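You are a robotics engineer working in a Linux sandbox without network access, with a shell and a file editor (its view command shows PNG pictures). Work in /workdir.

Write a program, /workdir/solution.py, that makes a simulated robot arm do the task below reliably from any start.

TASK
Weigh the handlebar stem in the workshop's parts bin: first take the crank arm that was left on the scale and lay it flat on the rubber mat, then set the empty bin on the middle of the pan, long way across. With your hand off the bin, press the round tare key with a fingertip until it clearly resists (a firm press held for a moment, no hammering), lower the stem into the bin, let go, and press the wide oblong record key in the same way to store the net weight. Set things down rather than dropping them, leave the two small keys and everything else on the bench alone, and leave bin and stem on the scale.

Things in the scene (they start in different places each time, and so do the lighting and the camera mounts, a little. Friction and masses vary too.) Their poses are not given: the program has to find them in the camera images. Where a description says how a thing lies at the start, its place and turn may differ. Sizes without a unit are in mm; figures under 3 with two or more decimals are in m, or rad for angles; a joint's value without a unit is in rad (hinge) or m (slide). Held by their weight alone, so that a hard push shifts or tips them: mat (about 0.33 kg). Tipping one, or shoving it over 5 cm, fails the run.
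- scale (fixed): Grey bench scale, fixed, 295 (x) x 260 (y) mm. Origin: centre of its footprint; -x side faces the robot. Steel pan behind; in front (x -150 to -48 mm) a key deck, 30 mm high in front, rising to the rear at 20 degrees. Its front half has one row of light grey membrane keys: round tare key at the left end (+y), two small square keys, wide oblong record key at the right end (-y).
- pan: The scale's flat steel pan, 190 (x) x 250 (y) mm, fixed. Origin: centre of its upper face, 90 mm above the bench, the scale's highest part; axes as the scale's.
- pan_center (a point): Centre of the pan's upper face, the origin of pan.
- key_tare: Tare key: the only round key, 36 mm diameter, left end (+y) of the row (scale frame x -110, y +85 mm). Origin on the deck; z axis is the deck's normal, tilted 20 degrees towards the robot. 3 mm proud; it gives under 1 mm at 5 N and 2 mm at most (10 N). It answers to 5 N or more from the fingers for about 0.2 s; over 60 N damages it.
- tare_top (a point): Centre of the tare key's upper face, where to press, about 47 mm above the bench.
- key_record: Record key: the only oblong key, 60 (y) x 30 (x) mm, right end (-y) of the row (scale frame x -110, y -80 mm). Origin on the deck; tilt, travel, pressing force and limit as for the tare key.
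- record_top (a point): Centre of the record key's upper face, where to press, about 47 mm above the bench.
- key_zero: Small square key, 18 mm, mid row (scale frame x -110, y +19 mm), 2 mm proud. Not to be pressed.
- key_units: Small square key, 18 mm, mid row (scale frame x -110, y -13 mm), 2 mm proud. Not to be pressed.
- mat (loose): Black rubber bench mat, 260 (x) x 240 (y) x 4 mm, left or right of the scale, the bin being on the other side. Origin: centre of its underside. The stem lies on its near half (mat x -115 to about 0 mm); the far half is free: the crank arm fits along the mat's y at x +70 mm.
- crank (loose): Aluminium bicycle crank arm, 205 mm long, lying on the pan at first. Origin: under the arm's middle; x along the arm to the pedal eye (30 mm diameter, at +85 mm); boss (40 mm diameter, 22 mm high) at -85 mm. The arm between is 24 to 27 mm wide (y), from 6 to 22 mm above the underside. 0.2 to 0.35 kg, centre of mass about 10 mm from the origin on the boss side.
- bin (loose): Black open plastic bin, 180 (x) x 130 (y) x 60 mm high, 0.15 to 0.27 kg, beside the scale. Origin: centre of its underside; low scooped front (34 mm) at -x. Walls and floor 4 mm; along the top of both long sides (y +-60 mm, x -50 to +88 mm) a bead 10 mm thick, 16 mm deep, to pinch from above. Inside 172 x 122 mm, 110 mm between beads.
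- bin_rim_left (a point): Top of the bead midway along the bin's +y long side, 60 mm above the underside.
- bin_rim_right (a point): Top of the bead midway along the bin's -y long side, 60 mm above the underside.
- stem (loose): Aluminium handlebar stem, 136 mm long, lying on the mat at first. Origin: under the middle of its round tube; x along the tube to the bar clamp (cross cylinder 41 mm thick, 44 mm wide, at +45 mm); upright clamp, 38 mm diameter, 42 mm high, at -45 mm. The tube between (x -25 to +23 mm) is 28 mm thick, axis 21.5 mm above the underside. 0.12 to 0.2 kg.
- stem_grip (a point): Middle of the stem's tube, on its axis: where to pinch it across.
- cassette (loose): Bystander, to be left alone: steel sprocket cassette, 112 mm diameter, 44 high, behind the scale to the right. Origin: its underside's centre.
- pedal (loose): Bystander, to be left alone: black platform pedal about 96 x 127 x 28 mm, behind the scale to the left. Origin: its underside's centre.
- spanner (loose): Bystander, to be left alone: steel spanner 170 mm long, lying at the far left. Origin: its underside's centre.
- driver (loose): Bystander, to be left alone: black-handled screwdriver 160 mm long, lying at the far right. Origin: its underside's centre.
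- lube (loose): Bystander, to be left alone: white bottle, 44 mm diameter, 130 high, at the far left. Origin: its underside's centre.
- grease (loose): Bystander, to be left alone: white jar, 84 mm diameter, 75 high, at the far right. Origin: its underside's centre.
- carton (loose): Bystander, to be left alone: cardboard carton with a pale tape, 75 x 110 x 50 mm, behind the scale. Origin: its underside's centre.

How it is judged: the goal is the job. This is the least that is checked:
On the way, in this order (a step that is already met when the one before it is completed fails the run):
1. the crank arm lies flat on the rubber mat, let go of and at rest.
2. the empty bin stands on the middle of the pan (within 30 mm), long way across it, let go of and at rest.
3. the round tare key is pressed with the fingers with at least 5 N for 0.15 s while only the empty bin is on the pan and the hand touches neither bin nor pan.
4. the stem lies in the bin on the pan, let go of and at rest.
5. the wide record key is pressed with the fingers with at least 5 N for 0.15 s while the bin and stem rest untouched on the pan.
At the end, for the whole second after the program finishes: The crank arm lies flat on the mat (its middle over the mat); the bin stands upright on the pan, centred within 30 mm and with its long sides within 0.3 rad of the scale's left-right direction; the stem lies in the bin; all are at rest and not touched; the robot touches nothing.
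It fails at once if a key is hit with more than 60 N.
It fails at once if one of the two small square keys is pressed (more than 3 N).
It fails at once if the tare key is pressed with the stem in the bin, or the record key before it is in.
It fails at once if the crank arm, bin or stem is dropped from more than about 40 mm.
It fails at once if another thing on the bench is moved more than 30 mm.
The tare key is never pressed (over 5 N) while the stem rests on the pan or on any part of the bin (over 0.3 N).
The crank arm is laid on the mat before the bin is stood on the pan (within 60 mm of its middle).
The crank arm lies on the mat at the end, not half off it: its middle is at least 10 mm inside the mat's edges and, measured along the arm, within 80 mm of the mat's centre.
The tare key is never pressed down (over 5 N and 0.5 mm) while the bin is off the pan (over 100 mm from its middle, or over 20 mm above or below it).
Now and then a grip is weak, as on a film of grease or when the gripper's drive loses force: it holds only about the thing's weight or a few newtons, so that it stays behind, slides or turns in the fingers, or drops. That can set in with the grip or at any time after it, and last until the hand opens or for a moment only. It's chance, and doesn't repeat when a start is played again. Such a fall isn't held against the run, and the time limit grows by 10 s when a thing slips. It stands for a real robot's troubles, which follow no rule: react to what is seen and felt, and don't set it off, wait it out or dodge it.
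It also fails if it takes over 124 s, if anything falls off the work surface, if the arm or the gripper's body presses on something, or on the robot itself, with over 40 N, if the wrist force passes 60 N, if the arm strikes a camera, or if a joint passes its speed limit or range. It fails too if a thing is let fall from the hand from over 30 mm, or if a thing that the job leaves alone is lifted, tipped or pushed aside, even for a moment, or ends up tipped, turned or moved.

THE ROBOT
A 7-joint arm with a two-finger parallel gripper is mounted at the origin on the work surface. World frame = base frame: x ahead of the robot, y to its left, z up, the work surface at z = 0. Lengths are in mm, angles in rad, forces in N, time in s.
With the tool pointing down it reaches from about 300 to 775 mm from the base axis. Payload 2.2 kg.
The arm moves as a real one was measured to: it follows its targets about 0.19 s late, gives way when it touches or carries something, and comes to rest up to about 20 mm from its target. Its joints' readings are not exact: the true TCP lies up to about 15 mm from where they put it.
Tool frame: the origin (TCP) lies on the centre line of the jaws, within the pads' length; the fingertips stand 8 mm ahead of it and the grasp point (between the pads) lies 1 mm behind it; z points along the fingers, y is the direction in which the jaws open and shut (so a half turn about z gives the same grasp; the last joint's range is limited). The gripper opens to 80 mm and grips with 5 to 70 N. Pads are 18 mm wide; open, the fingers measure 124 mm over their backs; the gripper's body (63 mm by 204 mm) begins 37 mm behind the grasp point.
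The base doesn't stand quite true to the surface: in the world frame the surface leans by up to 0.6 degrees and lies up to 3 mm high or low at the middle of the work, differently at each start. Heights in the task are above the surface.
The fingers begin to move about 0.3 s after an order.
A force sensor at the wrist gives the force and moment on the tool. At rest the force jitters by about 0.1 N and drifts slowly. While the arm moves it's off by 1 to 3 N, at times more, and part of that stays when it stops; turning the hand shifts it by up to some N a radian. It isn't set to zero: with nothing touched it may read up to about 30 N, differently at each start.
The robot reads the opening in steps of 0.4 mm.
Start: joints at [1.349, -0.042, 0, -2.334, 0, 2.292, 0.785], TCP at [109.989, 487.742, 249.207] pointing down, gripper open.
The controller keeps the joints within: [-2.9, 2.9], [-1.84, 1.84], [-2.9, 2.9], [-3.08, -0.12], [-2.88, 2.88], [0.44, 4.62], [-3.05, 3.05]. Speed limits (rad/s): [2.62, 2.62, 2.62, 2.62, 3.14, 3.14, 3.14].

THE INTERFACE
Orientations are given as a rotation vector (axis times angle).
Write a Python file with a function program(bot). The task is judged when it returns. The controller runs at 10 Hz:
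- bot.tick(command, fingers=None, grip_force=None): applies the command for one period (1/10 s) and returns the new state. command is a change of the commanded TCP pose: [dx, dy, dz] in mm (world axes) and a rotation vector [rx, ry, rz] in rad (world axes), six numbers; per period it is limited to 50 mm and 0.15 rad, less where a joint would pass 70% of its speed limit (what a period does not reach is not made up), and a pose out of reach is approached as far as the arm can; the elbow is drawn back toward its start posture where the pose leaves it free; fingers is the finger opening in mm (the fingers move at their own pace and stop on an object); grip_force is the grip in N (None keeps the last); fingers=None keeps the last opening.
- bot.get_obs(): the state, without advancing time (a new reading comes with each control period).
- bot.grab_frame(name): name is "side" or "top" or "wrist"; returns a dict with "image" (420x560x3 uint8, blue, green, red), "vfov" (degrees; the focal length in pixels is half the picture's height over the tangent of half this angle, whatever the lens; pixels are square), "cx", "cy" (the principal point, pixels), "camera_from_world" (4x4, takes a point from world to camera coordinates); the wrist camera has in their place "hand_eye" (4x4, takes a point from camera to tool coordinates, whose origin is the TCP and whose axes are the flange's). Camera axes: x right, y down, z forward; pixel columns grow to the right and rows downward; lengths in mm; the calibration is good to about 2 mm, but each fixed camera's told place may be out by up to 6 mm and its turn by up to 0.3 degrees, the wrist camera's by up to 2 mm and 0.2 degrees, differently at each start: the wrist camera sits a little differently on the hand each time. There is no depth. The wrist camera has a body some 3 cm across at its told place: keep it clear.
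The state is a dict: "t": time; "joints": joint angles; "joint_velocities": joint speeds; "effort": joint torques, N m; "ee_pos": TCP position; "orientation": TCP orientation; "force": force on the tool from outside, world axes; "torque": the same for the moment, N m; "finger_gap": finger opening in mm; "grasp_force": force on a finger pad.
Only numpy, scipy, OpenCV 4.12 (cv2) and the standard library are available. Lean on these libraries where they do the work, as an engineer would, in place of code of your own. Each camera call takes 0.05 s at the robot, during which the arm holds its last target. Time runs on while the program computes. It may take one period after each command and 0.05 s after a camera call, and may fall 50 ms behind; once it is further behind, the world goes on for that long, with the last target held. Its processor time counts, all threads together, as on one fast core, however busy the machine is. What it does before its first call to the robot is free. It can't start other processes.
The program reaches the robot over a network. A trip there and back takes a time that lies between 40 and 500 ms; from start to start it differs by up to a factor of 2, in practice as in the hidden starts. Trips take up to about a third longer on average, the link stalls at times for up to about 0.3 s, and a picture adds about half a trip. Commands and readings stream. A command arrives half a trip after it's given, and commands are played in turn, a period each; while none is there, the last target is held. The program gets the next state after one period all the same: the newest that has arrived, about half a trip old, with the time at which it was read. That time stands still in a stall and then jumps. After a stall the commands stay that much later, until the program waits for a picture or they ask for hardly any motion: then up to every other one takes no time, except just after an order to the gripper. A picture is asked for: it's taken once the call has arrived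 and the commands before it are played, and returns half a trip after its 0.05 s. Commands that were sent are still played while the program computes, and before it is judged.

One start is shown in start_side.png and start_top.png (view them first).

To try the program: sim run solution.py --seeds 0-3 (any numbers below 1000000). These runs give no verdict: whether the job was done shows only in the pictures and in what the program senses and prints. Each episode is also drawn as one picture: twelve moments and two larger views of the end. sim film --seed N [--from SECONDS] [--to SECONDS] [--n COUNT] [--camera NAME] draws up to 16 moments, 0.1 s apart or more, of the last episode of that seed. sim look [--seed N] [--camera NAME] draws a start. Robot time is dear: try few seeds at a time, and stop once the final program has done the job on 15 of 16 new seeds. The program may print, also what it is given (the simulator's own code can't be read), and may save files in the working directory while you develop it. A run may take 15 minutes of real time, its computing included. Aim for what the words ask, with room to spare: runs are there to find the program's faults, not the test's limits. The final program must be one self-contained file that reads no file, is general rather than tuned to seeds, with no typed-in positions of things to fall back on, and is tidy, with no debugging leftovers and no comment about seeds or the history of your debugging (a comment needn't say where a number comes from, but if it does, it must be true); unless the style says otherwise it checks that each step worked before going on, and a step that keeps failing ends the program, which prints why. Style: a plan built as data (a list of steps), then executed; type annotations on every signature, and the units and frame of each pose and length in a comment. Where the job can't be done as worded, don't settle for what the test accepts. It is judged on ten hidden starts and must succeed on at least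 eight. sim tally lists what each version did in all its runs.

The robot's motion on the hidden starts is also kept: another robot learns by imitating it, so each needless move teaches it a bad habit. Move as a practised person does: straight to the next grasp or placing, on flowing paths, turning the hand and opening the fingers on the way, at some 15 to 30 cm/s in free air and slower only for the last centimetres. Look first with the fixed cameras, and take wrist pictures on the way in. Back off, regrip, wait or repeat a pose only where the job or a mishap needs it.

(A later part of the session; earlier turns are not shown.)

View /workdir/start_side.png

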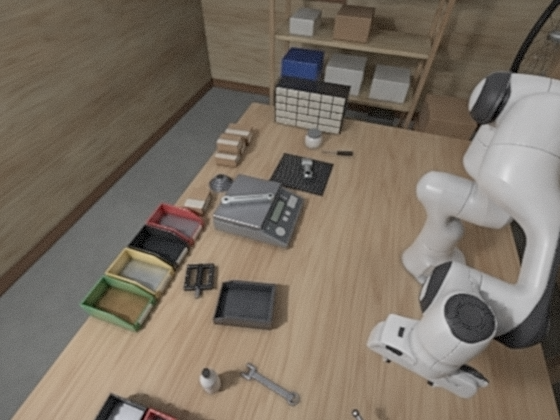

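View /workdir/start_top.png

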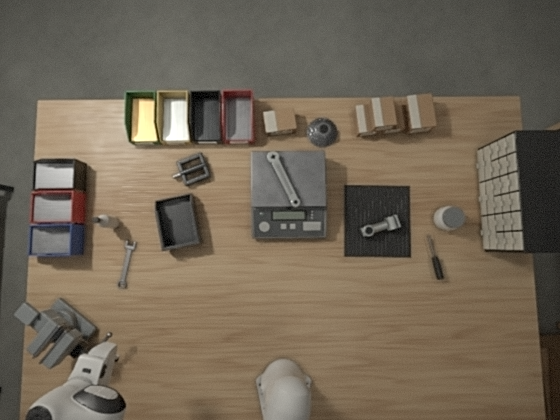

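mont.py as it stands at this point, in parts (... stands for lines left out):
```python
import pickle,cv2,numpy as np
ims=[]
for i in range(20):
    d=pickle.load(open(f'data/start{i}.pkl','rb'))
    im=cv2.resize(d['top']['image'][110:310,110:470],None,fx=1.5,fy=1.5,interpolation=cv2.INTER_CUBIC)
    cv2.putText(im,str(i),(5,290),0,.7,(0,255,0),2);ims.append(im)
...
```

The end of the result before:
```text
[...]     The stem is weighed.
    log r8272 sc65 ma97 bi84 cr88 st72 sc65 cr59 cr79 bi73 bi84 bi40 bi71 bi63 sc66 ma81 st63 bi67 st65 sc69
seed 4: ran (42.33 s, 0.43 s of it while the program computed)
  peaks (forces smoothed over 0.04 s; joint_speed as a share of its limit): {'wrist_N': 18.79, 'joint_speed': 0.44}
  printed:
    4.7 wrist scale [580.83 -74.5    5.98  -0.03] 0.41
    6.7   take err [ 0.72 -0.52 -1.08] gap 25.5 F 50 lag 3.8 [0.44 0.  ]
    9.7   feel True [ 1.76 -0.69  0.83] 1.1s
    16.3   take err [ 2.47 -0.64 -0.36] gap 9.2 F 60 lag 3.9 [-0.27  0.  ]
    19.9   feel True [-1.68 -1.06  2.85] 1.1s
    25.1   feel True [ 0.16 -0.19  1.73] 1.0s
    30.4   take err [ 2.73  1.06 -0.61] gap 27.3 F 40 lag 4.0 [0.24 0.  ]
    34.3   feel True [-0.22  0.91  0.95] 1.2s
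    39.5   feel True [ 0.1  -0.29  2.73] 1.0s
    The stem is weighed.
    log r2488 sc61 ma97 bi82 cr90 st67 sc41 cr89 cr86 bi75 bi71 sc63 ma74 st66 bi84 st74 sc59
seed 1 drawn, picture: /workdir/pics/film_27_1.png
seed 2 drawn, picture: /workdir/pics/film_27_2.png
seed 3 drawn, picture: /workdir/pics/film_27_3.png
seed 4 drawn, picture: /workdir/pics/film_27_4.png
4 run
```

```bash
cd /workdir; python3 show.py r2488; cp pics/a.png pics/b.png; python3 show.py r8272 17.3 19; sim film --seed 3 --from 17.3 --to 19.4 --n 12 --camera wrist
```

View /workdir/pics/a.png

View /workdir/pics/b.png

```text
17.3  381.8  404.0   53.5 |  381.5  400.7   50.9 | 164 -1 1 |  -0.7  -0.2  -0.4 | -0.05 -0.05 | 22.7 0 
17.4  381.8  404.0   53.5 |  381.3  400.7   50.6 | 164 -1 1 |  -1.1  -0.0  -0.3 | -0.04 -0.04 | 12.7 0 
17.5  381.8  404.0   53.5 |  381.3  400.8   50.6 | 164 -1 1 |  -1.5  -1.2   0.9 | -0.01 0.04 | 9.2 60 
17.6  381.8  404.0   55.9 |  381.3  400.8   50.5 | 164 -1 1 |  -1.3  -1.6   2.1 | -0.08 0.06 | 9.2 60 
17.7  381.3  403.6   63.3 |  381.1  401.1   50.5 | 164 -1 1 |  -0.5  -0.2  -0.6 | 0.01 -0.08 | 9.9 12 
17.8  380.9  403.3   75.1 |  381.0  401.0   50.2 | 163 -1 1 |  -0.7  -0.2  -0.4 | -0.02 -0.07 | 9.9 11 
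17.9  380.7  403.0   91.5 |  380.8  401.1   50.1 | 163 -1 1 |  -0.7  -0.6  -0.6 | -0.07 -0.03 | 9.9 11 
18.0  380.6  402.7  112.6 |  381.1  401.8   51.5 | 163 -1 1 |  -1.6  -1.6  -0.9 | -0.13 0.06 | 9.9 11 
18.1  382.2  399.4  137.1 |  382.3  404.0   56.7 | 163 -0 0 |  -0.9  -1.4  -1.5 | -0.11 -0.01 | 9.9 11 
18.2  387.7  388.6  159.2 |  383.8  405.5   66.6 | 163 -0 -0 |  -0.2  -0.8  -2.1 | -0.13 -0.00 | 9.9 11 
18.3  397.9  371.1  173.5 |  385.6  406.1   82.9 | 163 -0 0 |  -1.1   1.4  -0.5 | -0.05 -0.00 | 3.5 0 
18.4  410.5  350.2  178.9 |  388.0  405.9  105.8 | 162 -0 0 |  -1.9   0.9   0.1 | -0.01 0.02 | 0.4 0 
18.5  408.5  349.0  179.1 |  392.3  402.2  132.0 | 161 -0 0 |  -0.1   1.5   0.3 | 0.04 0.03 | 0.4 0 
18.6  402.5  345.4  179.6 |  400.5  391.8  156.0 | 159 0 -0 |  -1.6   1.1   1.5 | 0.07 0.05 | 0.4 0 
18.7  392.7  339.4  180.5 |  411.6  373.9  172.0 | 156 0 -0 |   0.5   0.0  -0.2 | -0.11 -0.09 | 0.4 0 
18.8  379.0  331.0  181.8 |  419.2  357.3  178.4 | 154 0 -0 |   0.4  -2.2   1.2 | -0.21 -0.16 | 0.4 0 
18.9  361.4  320.3  183.3 |  417.5  348.6  177.7 | 154 0 -0 |   0.5  -1.1   0.3 | -0.16 -0.14 | 0.4 0 40
picture: /workdir/pics/part_0_3.png
```

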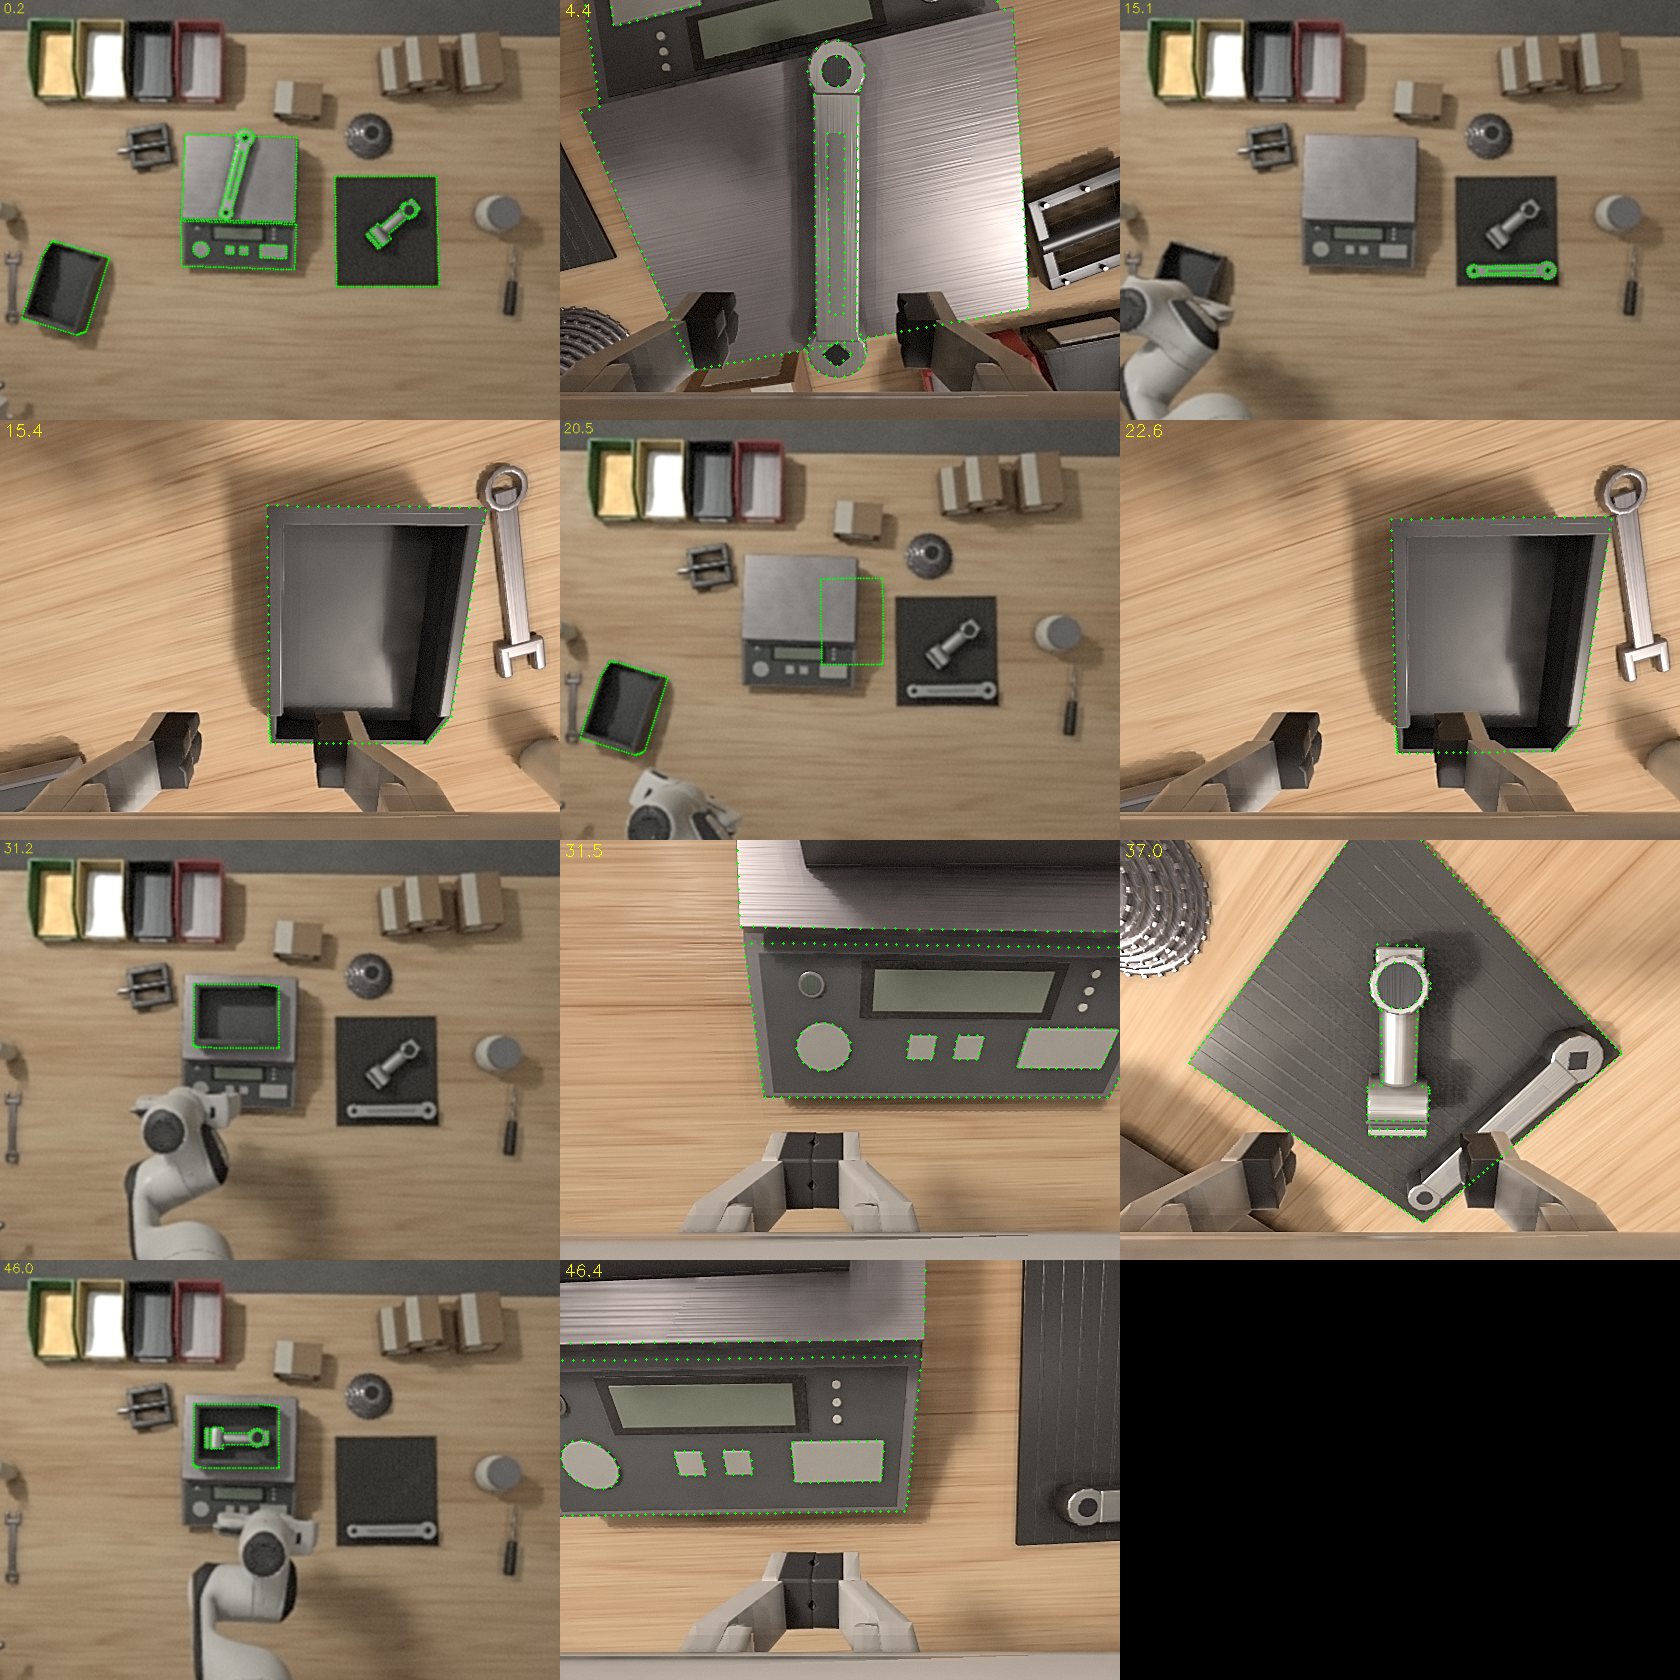

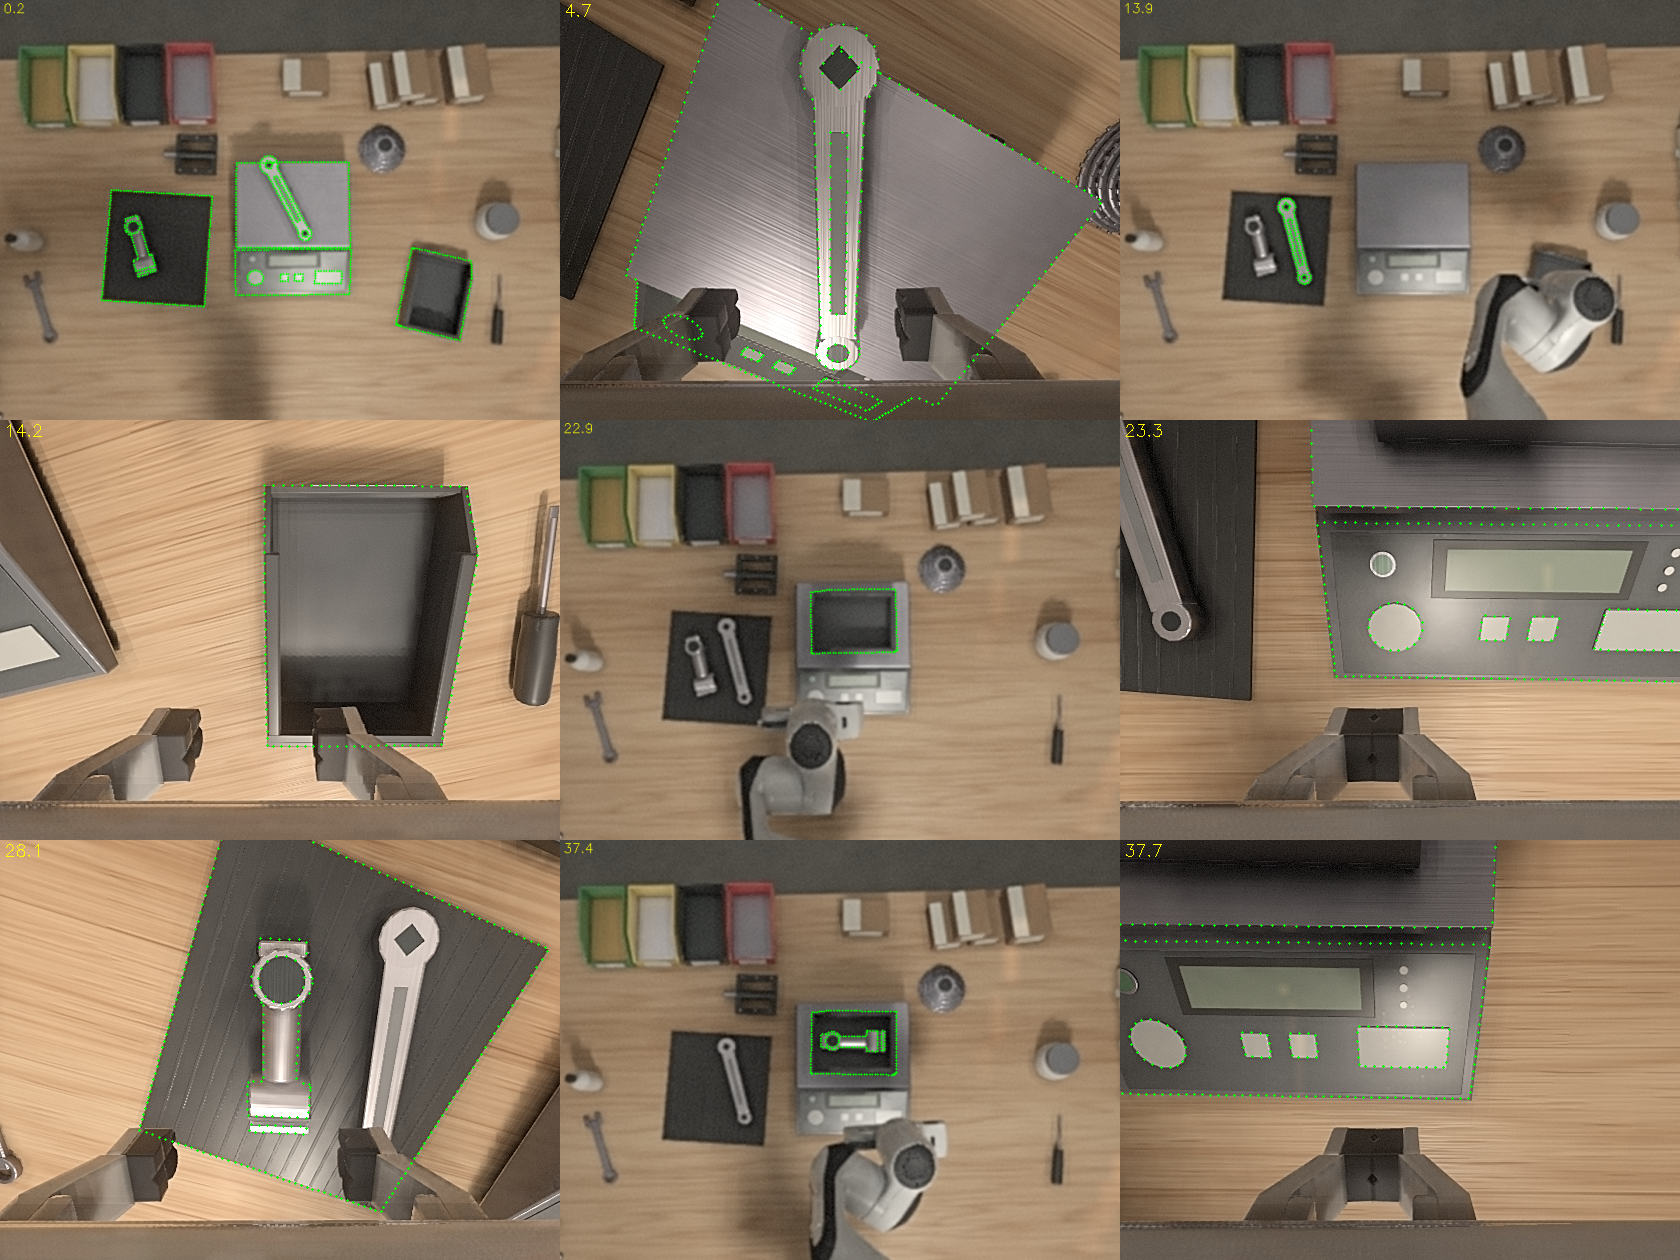

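```bash
cd /workdir; python3 - <<'E'
s=open('solution.py').read()
def cut(a,b,new):
    global s
    i=s.index(a);j=s.index(b,i) if b else len(s);s=s[:i]+new+s[j:]
def rep(a,b):
    global s
    assert a in s,a
    s=s.replace(a,b)
# hand mask
rep('''        focal = self.image''','''        self.unhidden = np.ones(self.image.shape[:2], np.uint8)  # 0 where the hand blocks the view
        focal = self.image''')
rep('''            in_picture = np.all((uv > 2) & (uv < np.array(tone.shape[::-1]) - 3), axis=1)
''','''            in_sight = map_coordinates(self.unhidden, uv.T[::-1], order=0) > 0
''')
s=s.replace("in_picture","in_sight")
rep('''    def outline(self''','''    def blank(self, mask: Array, pose: Array, points: Array) -> None:
        """Clear a mask where the hull of the points (mm, frame of the thing at `pose`) appears."""
        cv2.fillConvexPoly(mask, cv2.convexHull(self.project(pose, points).astype(np.int32)), 0)

    def outline(self''')
cut("        for shape, pose in ignored:","        plan_to_image = view.proj",'''        for pose, points in ignored:
            view.blank(taken, pose, points)
''')
rep('''ignored: Sequence[tuple[Shape, Array]]) -> None:
''','''ignored: Sequence[tuple[Array, Array]]) -> None:
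        """Each of `ignored` is a pose as seen and points (mm, its frame) round what does not count."""
''')
rep('''        self.free_space = FreeSpace(view, [(MAT, mat), (BIN, self.seen[BIN]), (STEM, self.seen[STEM])])
''','''        low_deck = box([-160, -80], [-140, 140], [0, 50])  # mm, scale frame
        self.free_space = FreeSpace(view, [(scale, low_deck)] + [
            (self.seen[shape], 1.1 * np.vstack(shape.solids)) for shape in (MAT, BIN, STEM)])
''')
cut("        world_from_tool = np.eye(4)","# ---------------------------------------------------------------- the bench",'''        tcp, orientation = self.state["ee_pos"], Rotation.from_rotvec(self.state["orientation"])
        if (orientation * self.sent_attitude.inv()).magnitude() > 0.08:  # the controller cut a turn short
            self.sent_attitude = orientation
        world_from_tool = np.eye(4)
        world_from_tool[:3, :3], world_from_tool[:3, 3] = orientation.as_matrix(), tcp
        view = View(frame, np.linalg.inv(world_from_tool @ frame["hand_eye"]), tcp)
        finger = FINGER + [0, self.gap / 2, 0]
        for part in (finger, finger * [1, -1, 1], BODY_EDGE):
            view.blank(view.unhidden, np.zeros(4), orientation.apply(part) + tcp)
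        return view

    def nearest_yaw(self, yaw: float, place: Array) -> float:
        """Of a yaw and its half turns (rad), the one with the least turning there and back to ahead.

        Only those count that the last joint allows with the hand at `place` (mm).
        """
        bearing = np.arctan2(place[1], place[0])
        options = [a for a in wrap(yaw, np.pi) + np.pi * np.arange(-1, 2) if -2.0 < a - bearing < 3.4]
        return min(options, key=lambda a: abs(a - self.target[3]) + abs(a))


''')
rep('''Watch = Callable''','''FINGERTIP = 8.0  # mm ahead of the TCP
FINGER = np.vstack([box([-12, 12], [-2, 14], [10]), box([-13, 13], [0, 28], [-36])])  # mm, tool frame, shut
BODY_EDGE = box([0, 22], [-80, 80], [-37])  # mm, tool frame: what the wrist camera sees of the gripper's body

Watch = Callable''')
rep("contact\n\nFINGERTIP","contact\nFINGERTIP")
rep("FINGERTIP = 8.0  # mm ahead of the TCP\nHEADROOM","HEADROOM")
# roll
cut("# A hand pose is","PERIOD =",'''# A hand pose is [x, y, z, yaw, lean, roll]: the TCP in mm as reached, then in rad the heading
# of the tool's x axis and how far the fingers point forward and to the left of straight down.

''')
rep("-hand[4], np.pi])","-hand[4], np.pi + hand[5]])")
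rep("np.r_[self.pose, 0]  #","np.r_[self.pose, 0, 0]  #")
rep("scale[3], self.LEAN]","scale[3], self.LEAN, 0]")
rep('''def at_height(''','''def backed_off(hand: Array, distance: float) -> Array:
    """The hand pose drawn back along its fingers by `distance` (mm)."""
    return shifted(hand, -distance * attitude(hand).apply(UP))


def at_height(''')
cut("def grasp_crank","def place_crank",'''def pinch(arm: Arm, bench: Bench, pose: Array, point: Sequence[float]) -> Array:
    """The hand across a thing at a point (mm, its frame), rolled away from anything bulky beside it."""
    tcp = to_world(pose, point)
    yaw = arm.nearest_yaw(pose[3], tcp)
    place = tcp - bench.offset_at(pose)[:3]  # mm, as seen
    if bench.support(place) is SCALE:
        return np.r_[tcp, yaw, 0, 0]
    right, room, left = bench.free_space.around_hand(place + box([0], [-40, 0, 40], [0]) @ turn(yaw).T, yaw)
    roll = np.interp(4 - room, [0, 9, 19, 38, 55], [0, 0.2, 0.35, 0.5, 0.6])  # mm of room gained, and rad
    return np.r_[tcp, yaw, 0, roll * np.sign(right - left)]


def grasp_crank(arm: Arm, bench: Bench, pose: Array) -> Array:
    """Across the arm at its centre of mass."""
    return pinch(arm, bench, pose, [-10, 0, 14])


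def grasp_stem(arm: Arm, bench: Bench, pose: Array) -> Array:
    """Across the tube, a little high so that the gripper's body will stay above the bin's rim."""
    return pinch(arm, bench, pose, [0, 0, 23.5])


def grasp_bin(arm: Arm, bench: Bench, pose: Array) -> Array:
    """By the middle of the bead nearer the scale, unless only the other has room for the hand."""
    def merit(point: Array) -> float:
        room = bench.free_space.around_hand(point[None] - bench.offset_at(pose)[:3], pose[3])[0]  # mm
        return min(room, 20) - 0.05 * np.linalg.norm(point - bench.seen[SCALE][:3])

    tcp = max(to_world(pose, box([3], [-60, 60], [50])), key=merit)
    return np.r_[tcp, arm.nearest_yaw(pose[3], tcp), 0, 0]


''')
rep('''        self.distance = self.CELL * cv2.distanceTransform(1 - bulky, cv2.DIST_L2, 5)  # mm
''','''        outside, inside = (cv2.distanceTransform(mask, cv2.DIST_L2, 5) for mask in (1 - bulky, bulky))
        self.distance = self.CELL * (outside - inside)  # mm
''')
cut("class Slipped","@dataclass(frozen=True)\nclass Transfer",'''class PoorGrip(StepFailed):
    """The grip gave way before the thing had left its place."""


''')
rep("shifted(grasp, self.look_from * UP)","backed_off(grasp, self.look_from)")
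cut('''        """Look, grasp, carry''',"@dataclass(frozen=True)\nclass Press",'''        """Look, grasp, carry, set down and let go."""
        pose = bench.look_closely(arm.wrist_view(), self.thing)  # as reached
        grasp = self.grasp(arm, bench, pose)
        held_at = self.take(arm, pose, grasp)
        goal = self.place(arm, bench, pose)  # as seen
        rest = bench.reached(goal)
        hand = np.r_[to_world(rest, held_at), grasp[3] + wrap(rest[3] - pose[3]), 0, 0]
        height = bench.skyline() + HEADROOM + held_at[2]  # mm, as reached

        def watch_grip() -> None:
            if arm.state["grasp_force"] < self.grip / 2 and np.linalg.norm(arm.target[:2] - grasp[:2]) < 15:
                raise PoorGrip(f"the grip on the {self.thing.name} gave way")
            self.require_held(arm)

        arm.move([at_height(grasp, height), at_height(hand, height), shifted(hand, 13 * UP)],
                 end_speed=CREEP, watch=watch_grip)
        self.set_down(arm, hand[:3])
        bench.seen[self.thing] = goal

    def take(self, arm: Arm, pose: Array, grasp: Array) -> Array:
        """Close the fingers at a hand pose; gives the TCP (mm) in the frame of the thing at `pose`."""
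        lined_up = backed_off(grasp, 0.5 * self.look_from)
        arm.move([lined_up, grasp])
        if not arm.hold(2.0, lambda: np.linalg.norm(arm.pose[:3] - grasp[:3]) < 15, correcting=True):
            raise StepFailed(f"the hand did not get down to the {self.thing.name}")
        arm.send(grasp, 0, self.grip)
        arm.hold(1.5, lambda: arm.gap < self.width + 27, correcting=True)
        if not arm.hold(1.0, lambda: arm.state["grasp_force"] > self.grip / 2) or arm.gap < self.width / 4:
            raise PoorGrip(f"the fingers got no firm hold of the {self.thing.name}")
        x, _, z = to_local(pose, arm.pose[:3])
        return np.array([x, to_local(pose, grasp[:3])[1], z])  # the jaws have centred it

    def require_held(self, arm: Arm) -> None:
        """Stop if the fingers have shut on nothing."""
        if arm.gap < self.width / 4:
            raise StepFailed(f"the {self.thing.name} slipped out of the fingers")

    def set_down(self, arm: Arm, contact: Array) -> None:
        """Lower the thing until it rests, with the TCP about at `contact` (mm, as reached), and let go."""
        free = arm.steady_force(4)
        if not arm.feel(contact, -UP, 4.0, free, 40, lambda: self.require_held(arm)):
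            raise StepFailed(f"the {self.thing.name} found nothing to rest on")
        if arm.pose[2] > contact[2] + 8:  # it hangs askew: a light grip lets it lie down flat
            arm.send(arm.target, grip=8)
            arm.feel(contact, -UP, 9.0, free, 10)
        opening = max(arm.gap, self.width) + 16  # mm
        arm.relax(opening)
        if not arm.hold(2.0, lambda: arm.gap > opening - 13 and arm.state["grasp_force"] < 1):
            raise StepFailed("the fingers did not come free")

    def recover(self, arm: Arm, bench: Bench, failure: StepFailed) -> bool:
        """Free the hand and find out where the thing is; says whether it lies as the step wants."""
        place = arm.pose - bench.offset_at(arm.pose)  # as seen
        if arm.gap > self.width / 4 and arm.state["grasp_force"] > 0.5:
            old_grasp = self.grasp(arm, bench, bench.reached(bench.seen[self.thing]))
            floor = old_grasp[2] if isinstance(failure, PoorGrip) else bench.offset[2]  # mm, as reached
            with suppress(StepFailed):  # it may yet slip out on the way down
                self.set_down(arm, np.r_[arm.target[:2], floor])
        if isinstance(failure, PoorGrip):
            return False  # it is still where the wrist camera will look
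        height = max(arm.target[2], bench.skyline() + 100)  # mm, as reached
        aside = turn(np.arctan2(place[1], place[0])) @ [330, 0, height]  # mm: drawn in, out of the top camera's way
        travel(arm, bench, np.r_[aside, arm.target[3], 0, 0], self.width + 30)
        view = arm.top_view()
        bench.find_lost(view, self.thing, place)
        with suppress(StepFailed):
            self.check(view, bench)
            return True
        return False


''')
cut("    def touching(self","        deck_axes =",'''    def touching(self, scale: Array) -> Array:
        """The hand pose that just touches the key, for the scale's pose as reached."""
        return backed_off(np.r_[to_world(scale, on_deck(self.key_top)), scale[3], self.LEAN, 0], FINGERTIP)

    def approach(self, arm: Arm, bench: Bench) -> None:
        """Bring the closed hand in front of the key."""
        travel(arm, bench, backed_off(self.touching(bench.reached(bench.seen[SCALE])), self.LOOK_FROM), 0)

    def perform(self, arm: Arm, bench: Bench) -> None:
        """Look, press until the key resists firmly, and hold for a moment."""
        scale = bench.register(arm.wrist_view(), SCALE).pose  # as reached
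''')
rep("hand, direction = self.touching(scale)","hand = self.touching(scale)")
rep("[shifted(hand, -10 * direction)]","[backed_off(hand, 10)]")
rep("arm.feel(hand[:3], direction,","arm.feel(hand[:3], attitude(hand).apply(UP),")
rep('''failure: StepFailed) -> None:
        """Nothing to undo: the next approach lifts the hand off the deck."""
''','''failure: StepFailed) -> bool:
        """Nothing to undo, as the next approach lifts the hand off the deck; the key is yet to be pressed."""
        return False
''')
rep("            plan[index].recover(arm, bench, failure)\n","            if plan[index].recover(arm, bench, failure):\n                index += 1\n")
rep("shifted(arm.target, -60 * attitude(arm.target).apply(UP))","backed_off(arm.target, 60)")
rep("from copy","from contextlib import suppress\nfrom copy")
cut("def check_crank","def check_bin",'''def check_crank(view: View, bench: Bench) -> None:
    """The crank arm is on the mat from boss to pedal eye, and not on or against the stem."""
    spine = to_world(see_again(view, bench, CRANK, 0.45), CRANK_SPINE)
    if any(bench.support(point) is not MAT for point in spine):
        raise StepFailed("the crank arm is partly off the mat")
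    if gap_to_stem(bench, spine) < 8:
        raise StepFailed("the crank arm lies against the stem")


''')
rep('''def place_crank''','''def gap_to_stem(bench: Bench, spine: Array) -> Array:
    """The gap (mm) between the stem and a crank arm whose spine is at these points (mm, as seen)."""
    x, y, _ = np.moveaxis(to_local(bench.seen[STEM], spine), -1, 0)
    return np.hypot(np.maximum(np.abs(x) - 50, 0), y).min(-1) - 45


def place_crank''')
cut("        x, y, _ = np.moveaxis(to_local(stem","        room = bench.free_space.around_hand(places","")
rep("40 - from_stem","40 - gap_to_stem(bench, spine)")
rep("mat, stem = bench.seen[MAT], bench.seen[STEM]","mat = bench.seen[MAT]")
rep("box(np.linspace(-85, 85, 7), [0], [0]) @","CRANK_SPINE @")
rep("STEM = Shape(","CRANK_SPINE = box(np.linspace(-85, 85, 7), [0], [0])  # mm, crank frame: from boss to pedal eye\nSTEM = Shape(")
open('solution.py','w').write(s)
E
cat > t4.py <<'E'
import pickle,time,solution as S
from solution import *
from dbg import *
cv2.setNumThreads(1);np.set_printoptions(precision=2,suppress=True,linewidth=200)
ims=[]
for i in range(20):
    d=pickle.load(open(f'data/start{i}.pkl','rb'))
    class B:
        get_obs=lambda s:d['obs']
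        grab_frame=lambda s,n:d[n]
    arm=Arm(B());v=arm.top_view();b=Bench(v);hands=[]
    g=arm.target=grasp_crank(arm,b,b.seen[CRANK]);t=time.time();p=place_crank(arm,b,b.seen[CRANK]);t=time.time()-t
    arm.target=np.r_[p[:3],g[3]+p[3]-b.seen[CRANK][3],0,0];hands.append(arm.target)
    hands.append(grasp_bin(arm,b,b.seen[BIN]));arm.target=0*g;hands.append(grasp_stem(arm,b,b.seen[STEM]))
    print(i,'%.3f'%t,'gap %.0f'%gap_to_stem(b,to_world(p,CRANK_SPINE)),to_local(b.seen[MAT],p[:3])[:2],'yaws',np.array([g[3]]+[h[3] for h in hands]),'room',np.array([b.free_space.around_hand(h[None,:3],h[3])[0] for h in hands]),'roll %.2f'%hands[2][5])
    H=Shape('h',METAL,0,[box([-31,31],[-102,102],[40])])
    ims.append(draw(v,[(CRANK,p),(STEM,b.seen[STEM])]+[(H,h[:4]) for h in hands],2,(140,300,110,470),str(i)))
w=arm.wrist_view();ims.append(cv2.resize((w.image*(.4+.6*w.unhidden[...,None])+[80,0,0]*(1-w.unhidden[...,None])).clip(0,255).astype('u1'),(720,320)))
tile(ims,3,'a')
E
python3 t4.py
```

View /workdir/pics/a.png

```text
0 0.022 gap 33 [96.  0.] yaws [-0.41 -1.48 -0.08  0.63] room [ 36.29 105.53 157.92] roll 0.00
1 0.020 gap 44 [  0. -48.] yaws [ 0.44  0.21  0.19 -0.29] room [34.6  95.25 68.13] roll 0.00
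2 0.021 gap 34 [-96.   0.] yaws [-0.23 -1.55 -0.27 -0.85] room [164.66 188.07  66.59] roll 0.00
3 0.024 gap 44 [48. -0.] yaws [ 0.45  1.02 -0.35  1.01] room [ 60.91  81.43 151.24] roll -0.00
4 0.023 gap 42 [78.  0.] yaws [-0.13 -1.46 -0.34 -1.53] room [ 37.45 127.81  90.28] roll 0.00
5 0.019 gap 35 [ 12. -48.] yaws [ 0.45  0.23 -0.26  0.28] room [ 31.52  56.82 115.29] roll -0.00
6 0.020 gap 39 [  0. -72.] yaws [-0.57 -0.02 -0.14  0.12] room [ 70.18  74.08 111.43] roll 0.00
7 0.022 gap 45 [-72.  -0.] yaws [ 0.44  1.36  0.26 -1.23] room [153.52 105.61  21.73] roll 0.00
8 0.021 gap 40 [ 6. 54.] yaws [-0.3  -0.26  0.33 -0.9 ] room [ 43.49  76.95 107.14] roll 0.00
9 0.023 gap 40 [-72.   0.] yaws [-0.32 -1.36 -0.11  1.68] room [164.82 111.39  83.14] roll -0.00
10 0.023 gap 38 [-66.  -0.] yaws [-0.34 -1.33  0.27  1.23] room [151.47  98.54 114.63] roll -0.00
11 0.021 gap 32 [-102.    6.] yaws [ 0.21  1.48 -0.29  0.62] room [219.45  11.75 139.37] roll -0.00
12 0.024 gap 41 [  0. -78.] yaws [-0.13 -0.06 -0.31 -0.5 ] room [ 31.47 147.67  64.24] roll 0.00
13 0.022 gap 53 [78. -0.] yaws [-0.08 -1.46 -0.41 -0.31] room [89.12 82.35 78.72] roll 0.00
14 0.021 gap 66 [-0. 48.] yaws [-0.23 -0.24  0.17  0.09] room [85.56 83.22 43.93] roll -0.00
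15 0.022 gap 38 [66.  6.] yaws [-0.1  -1.35 -0.12 -0.25] room [ 30.3  115.07 116.45] roll 0.00
16 0.022 gap 44 [66.  0.] yaws [0.08 1.22 0.28 0.41] room [159.73 167.53  84.3 ] roll -0.00
17 0.021 gap 50 [  0. -72.] yaws [-0.03 -0.03  0.09 -0.05] room [44.63 24.02 57.97] roll 0.00
18 0.022 gap 44 [48.  0.] yaws [ 0.33  1.01  0.06 -1.53] room [102.65  62.38 112.62] roll 0.00
19 0.030 gap 42 [66.  0.] yaws [-0.09 -1.34  0.04 -0.92] room [ 71.62 162.   138.33] roll 0.00
```

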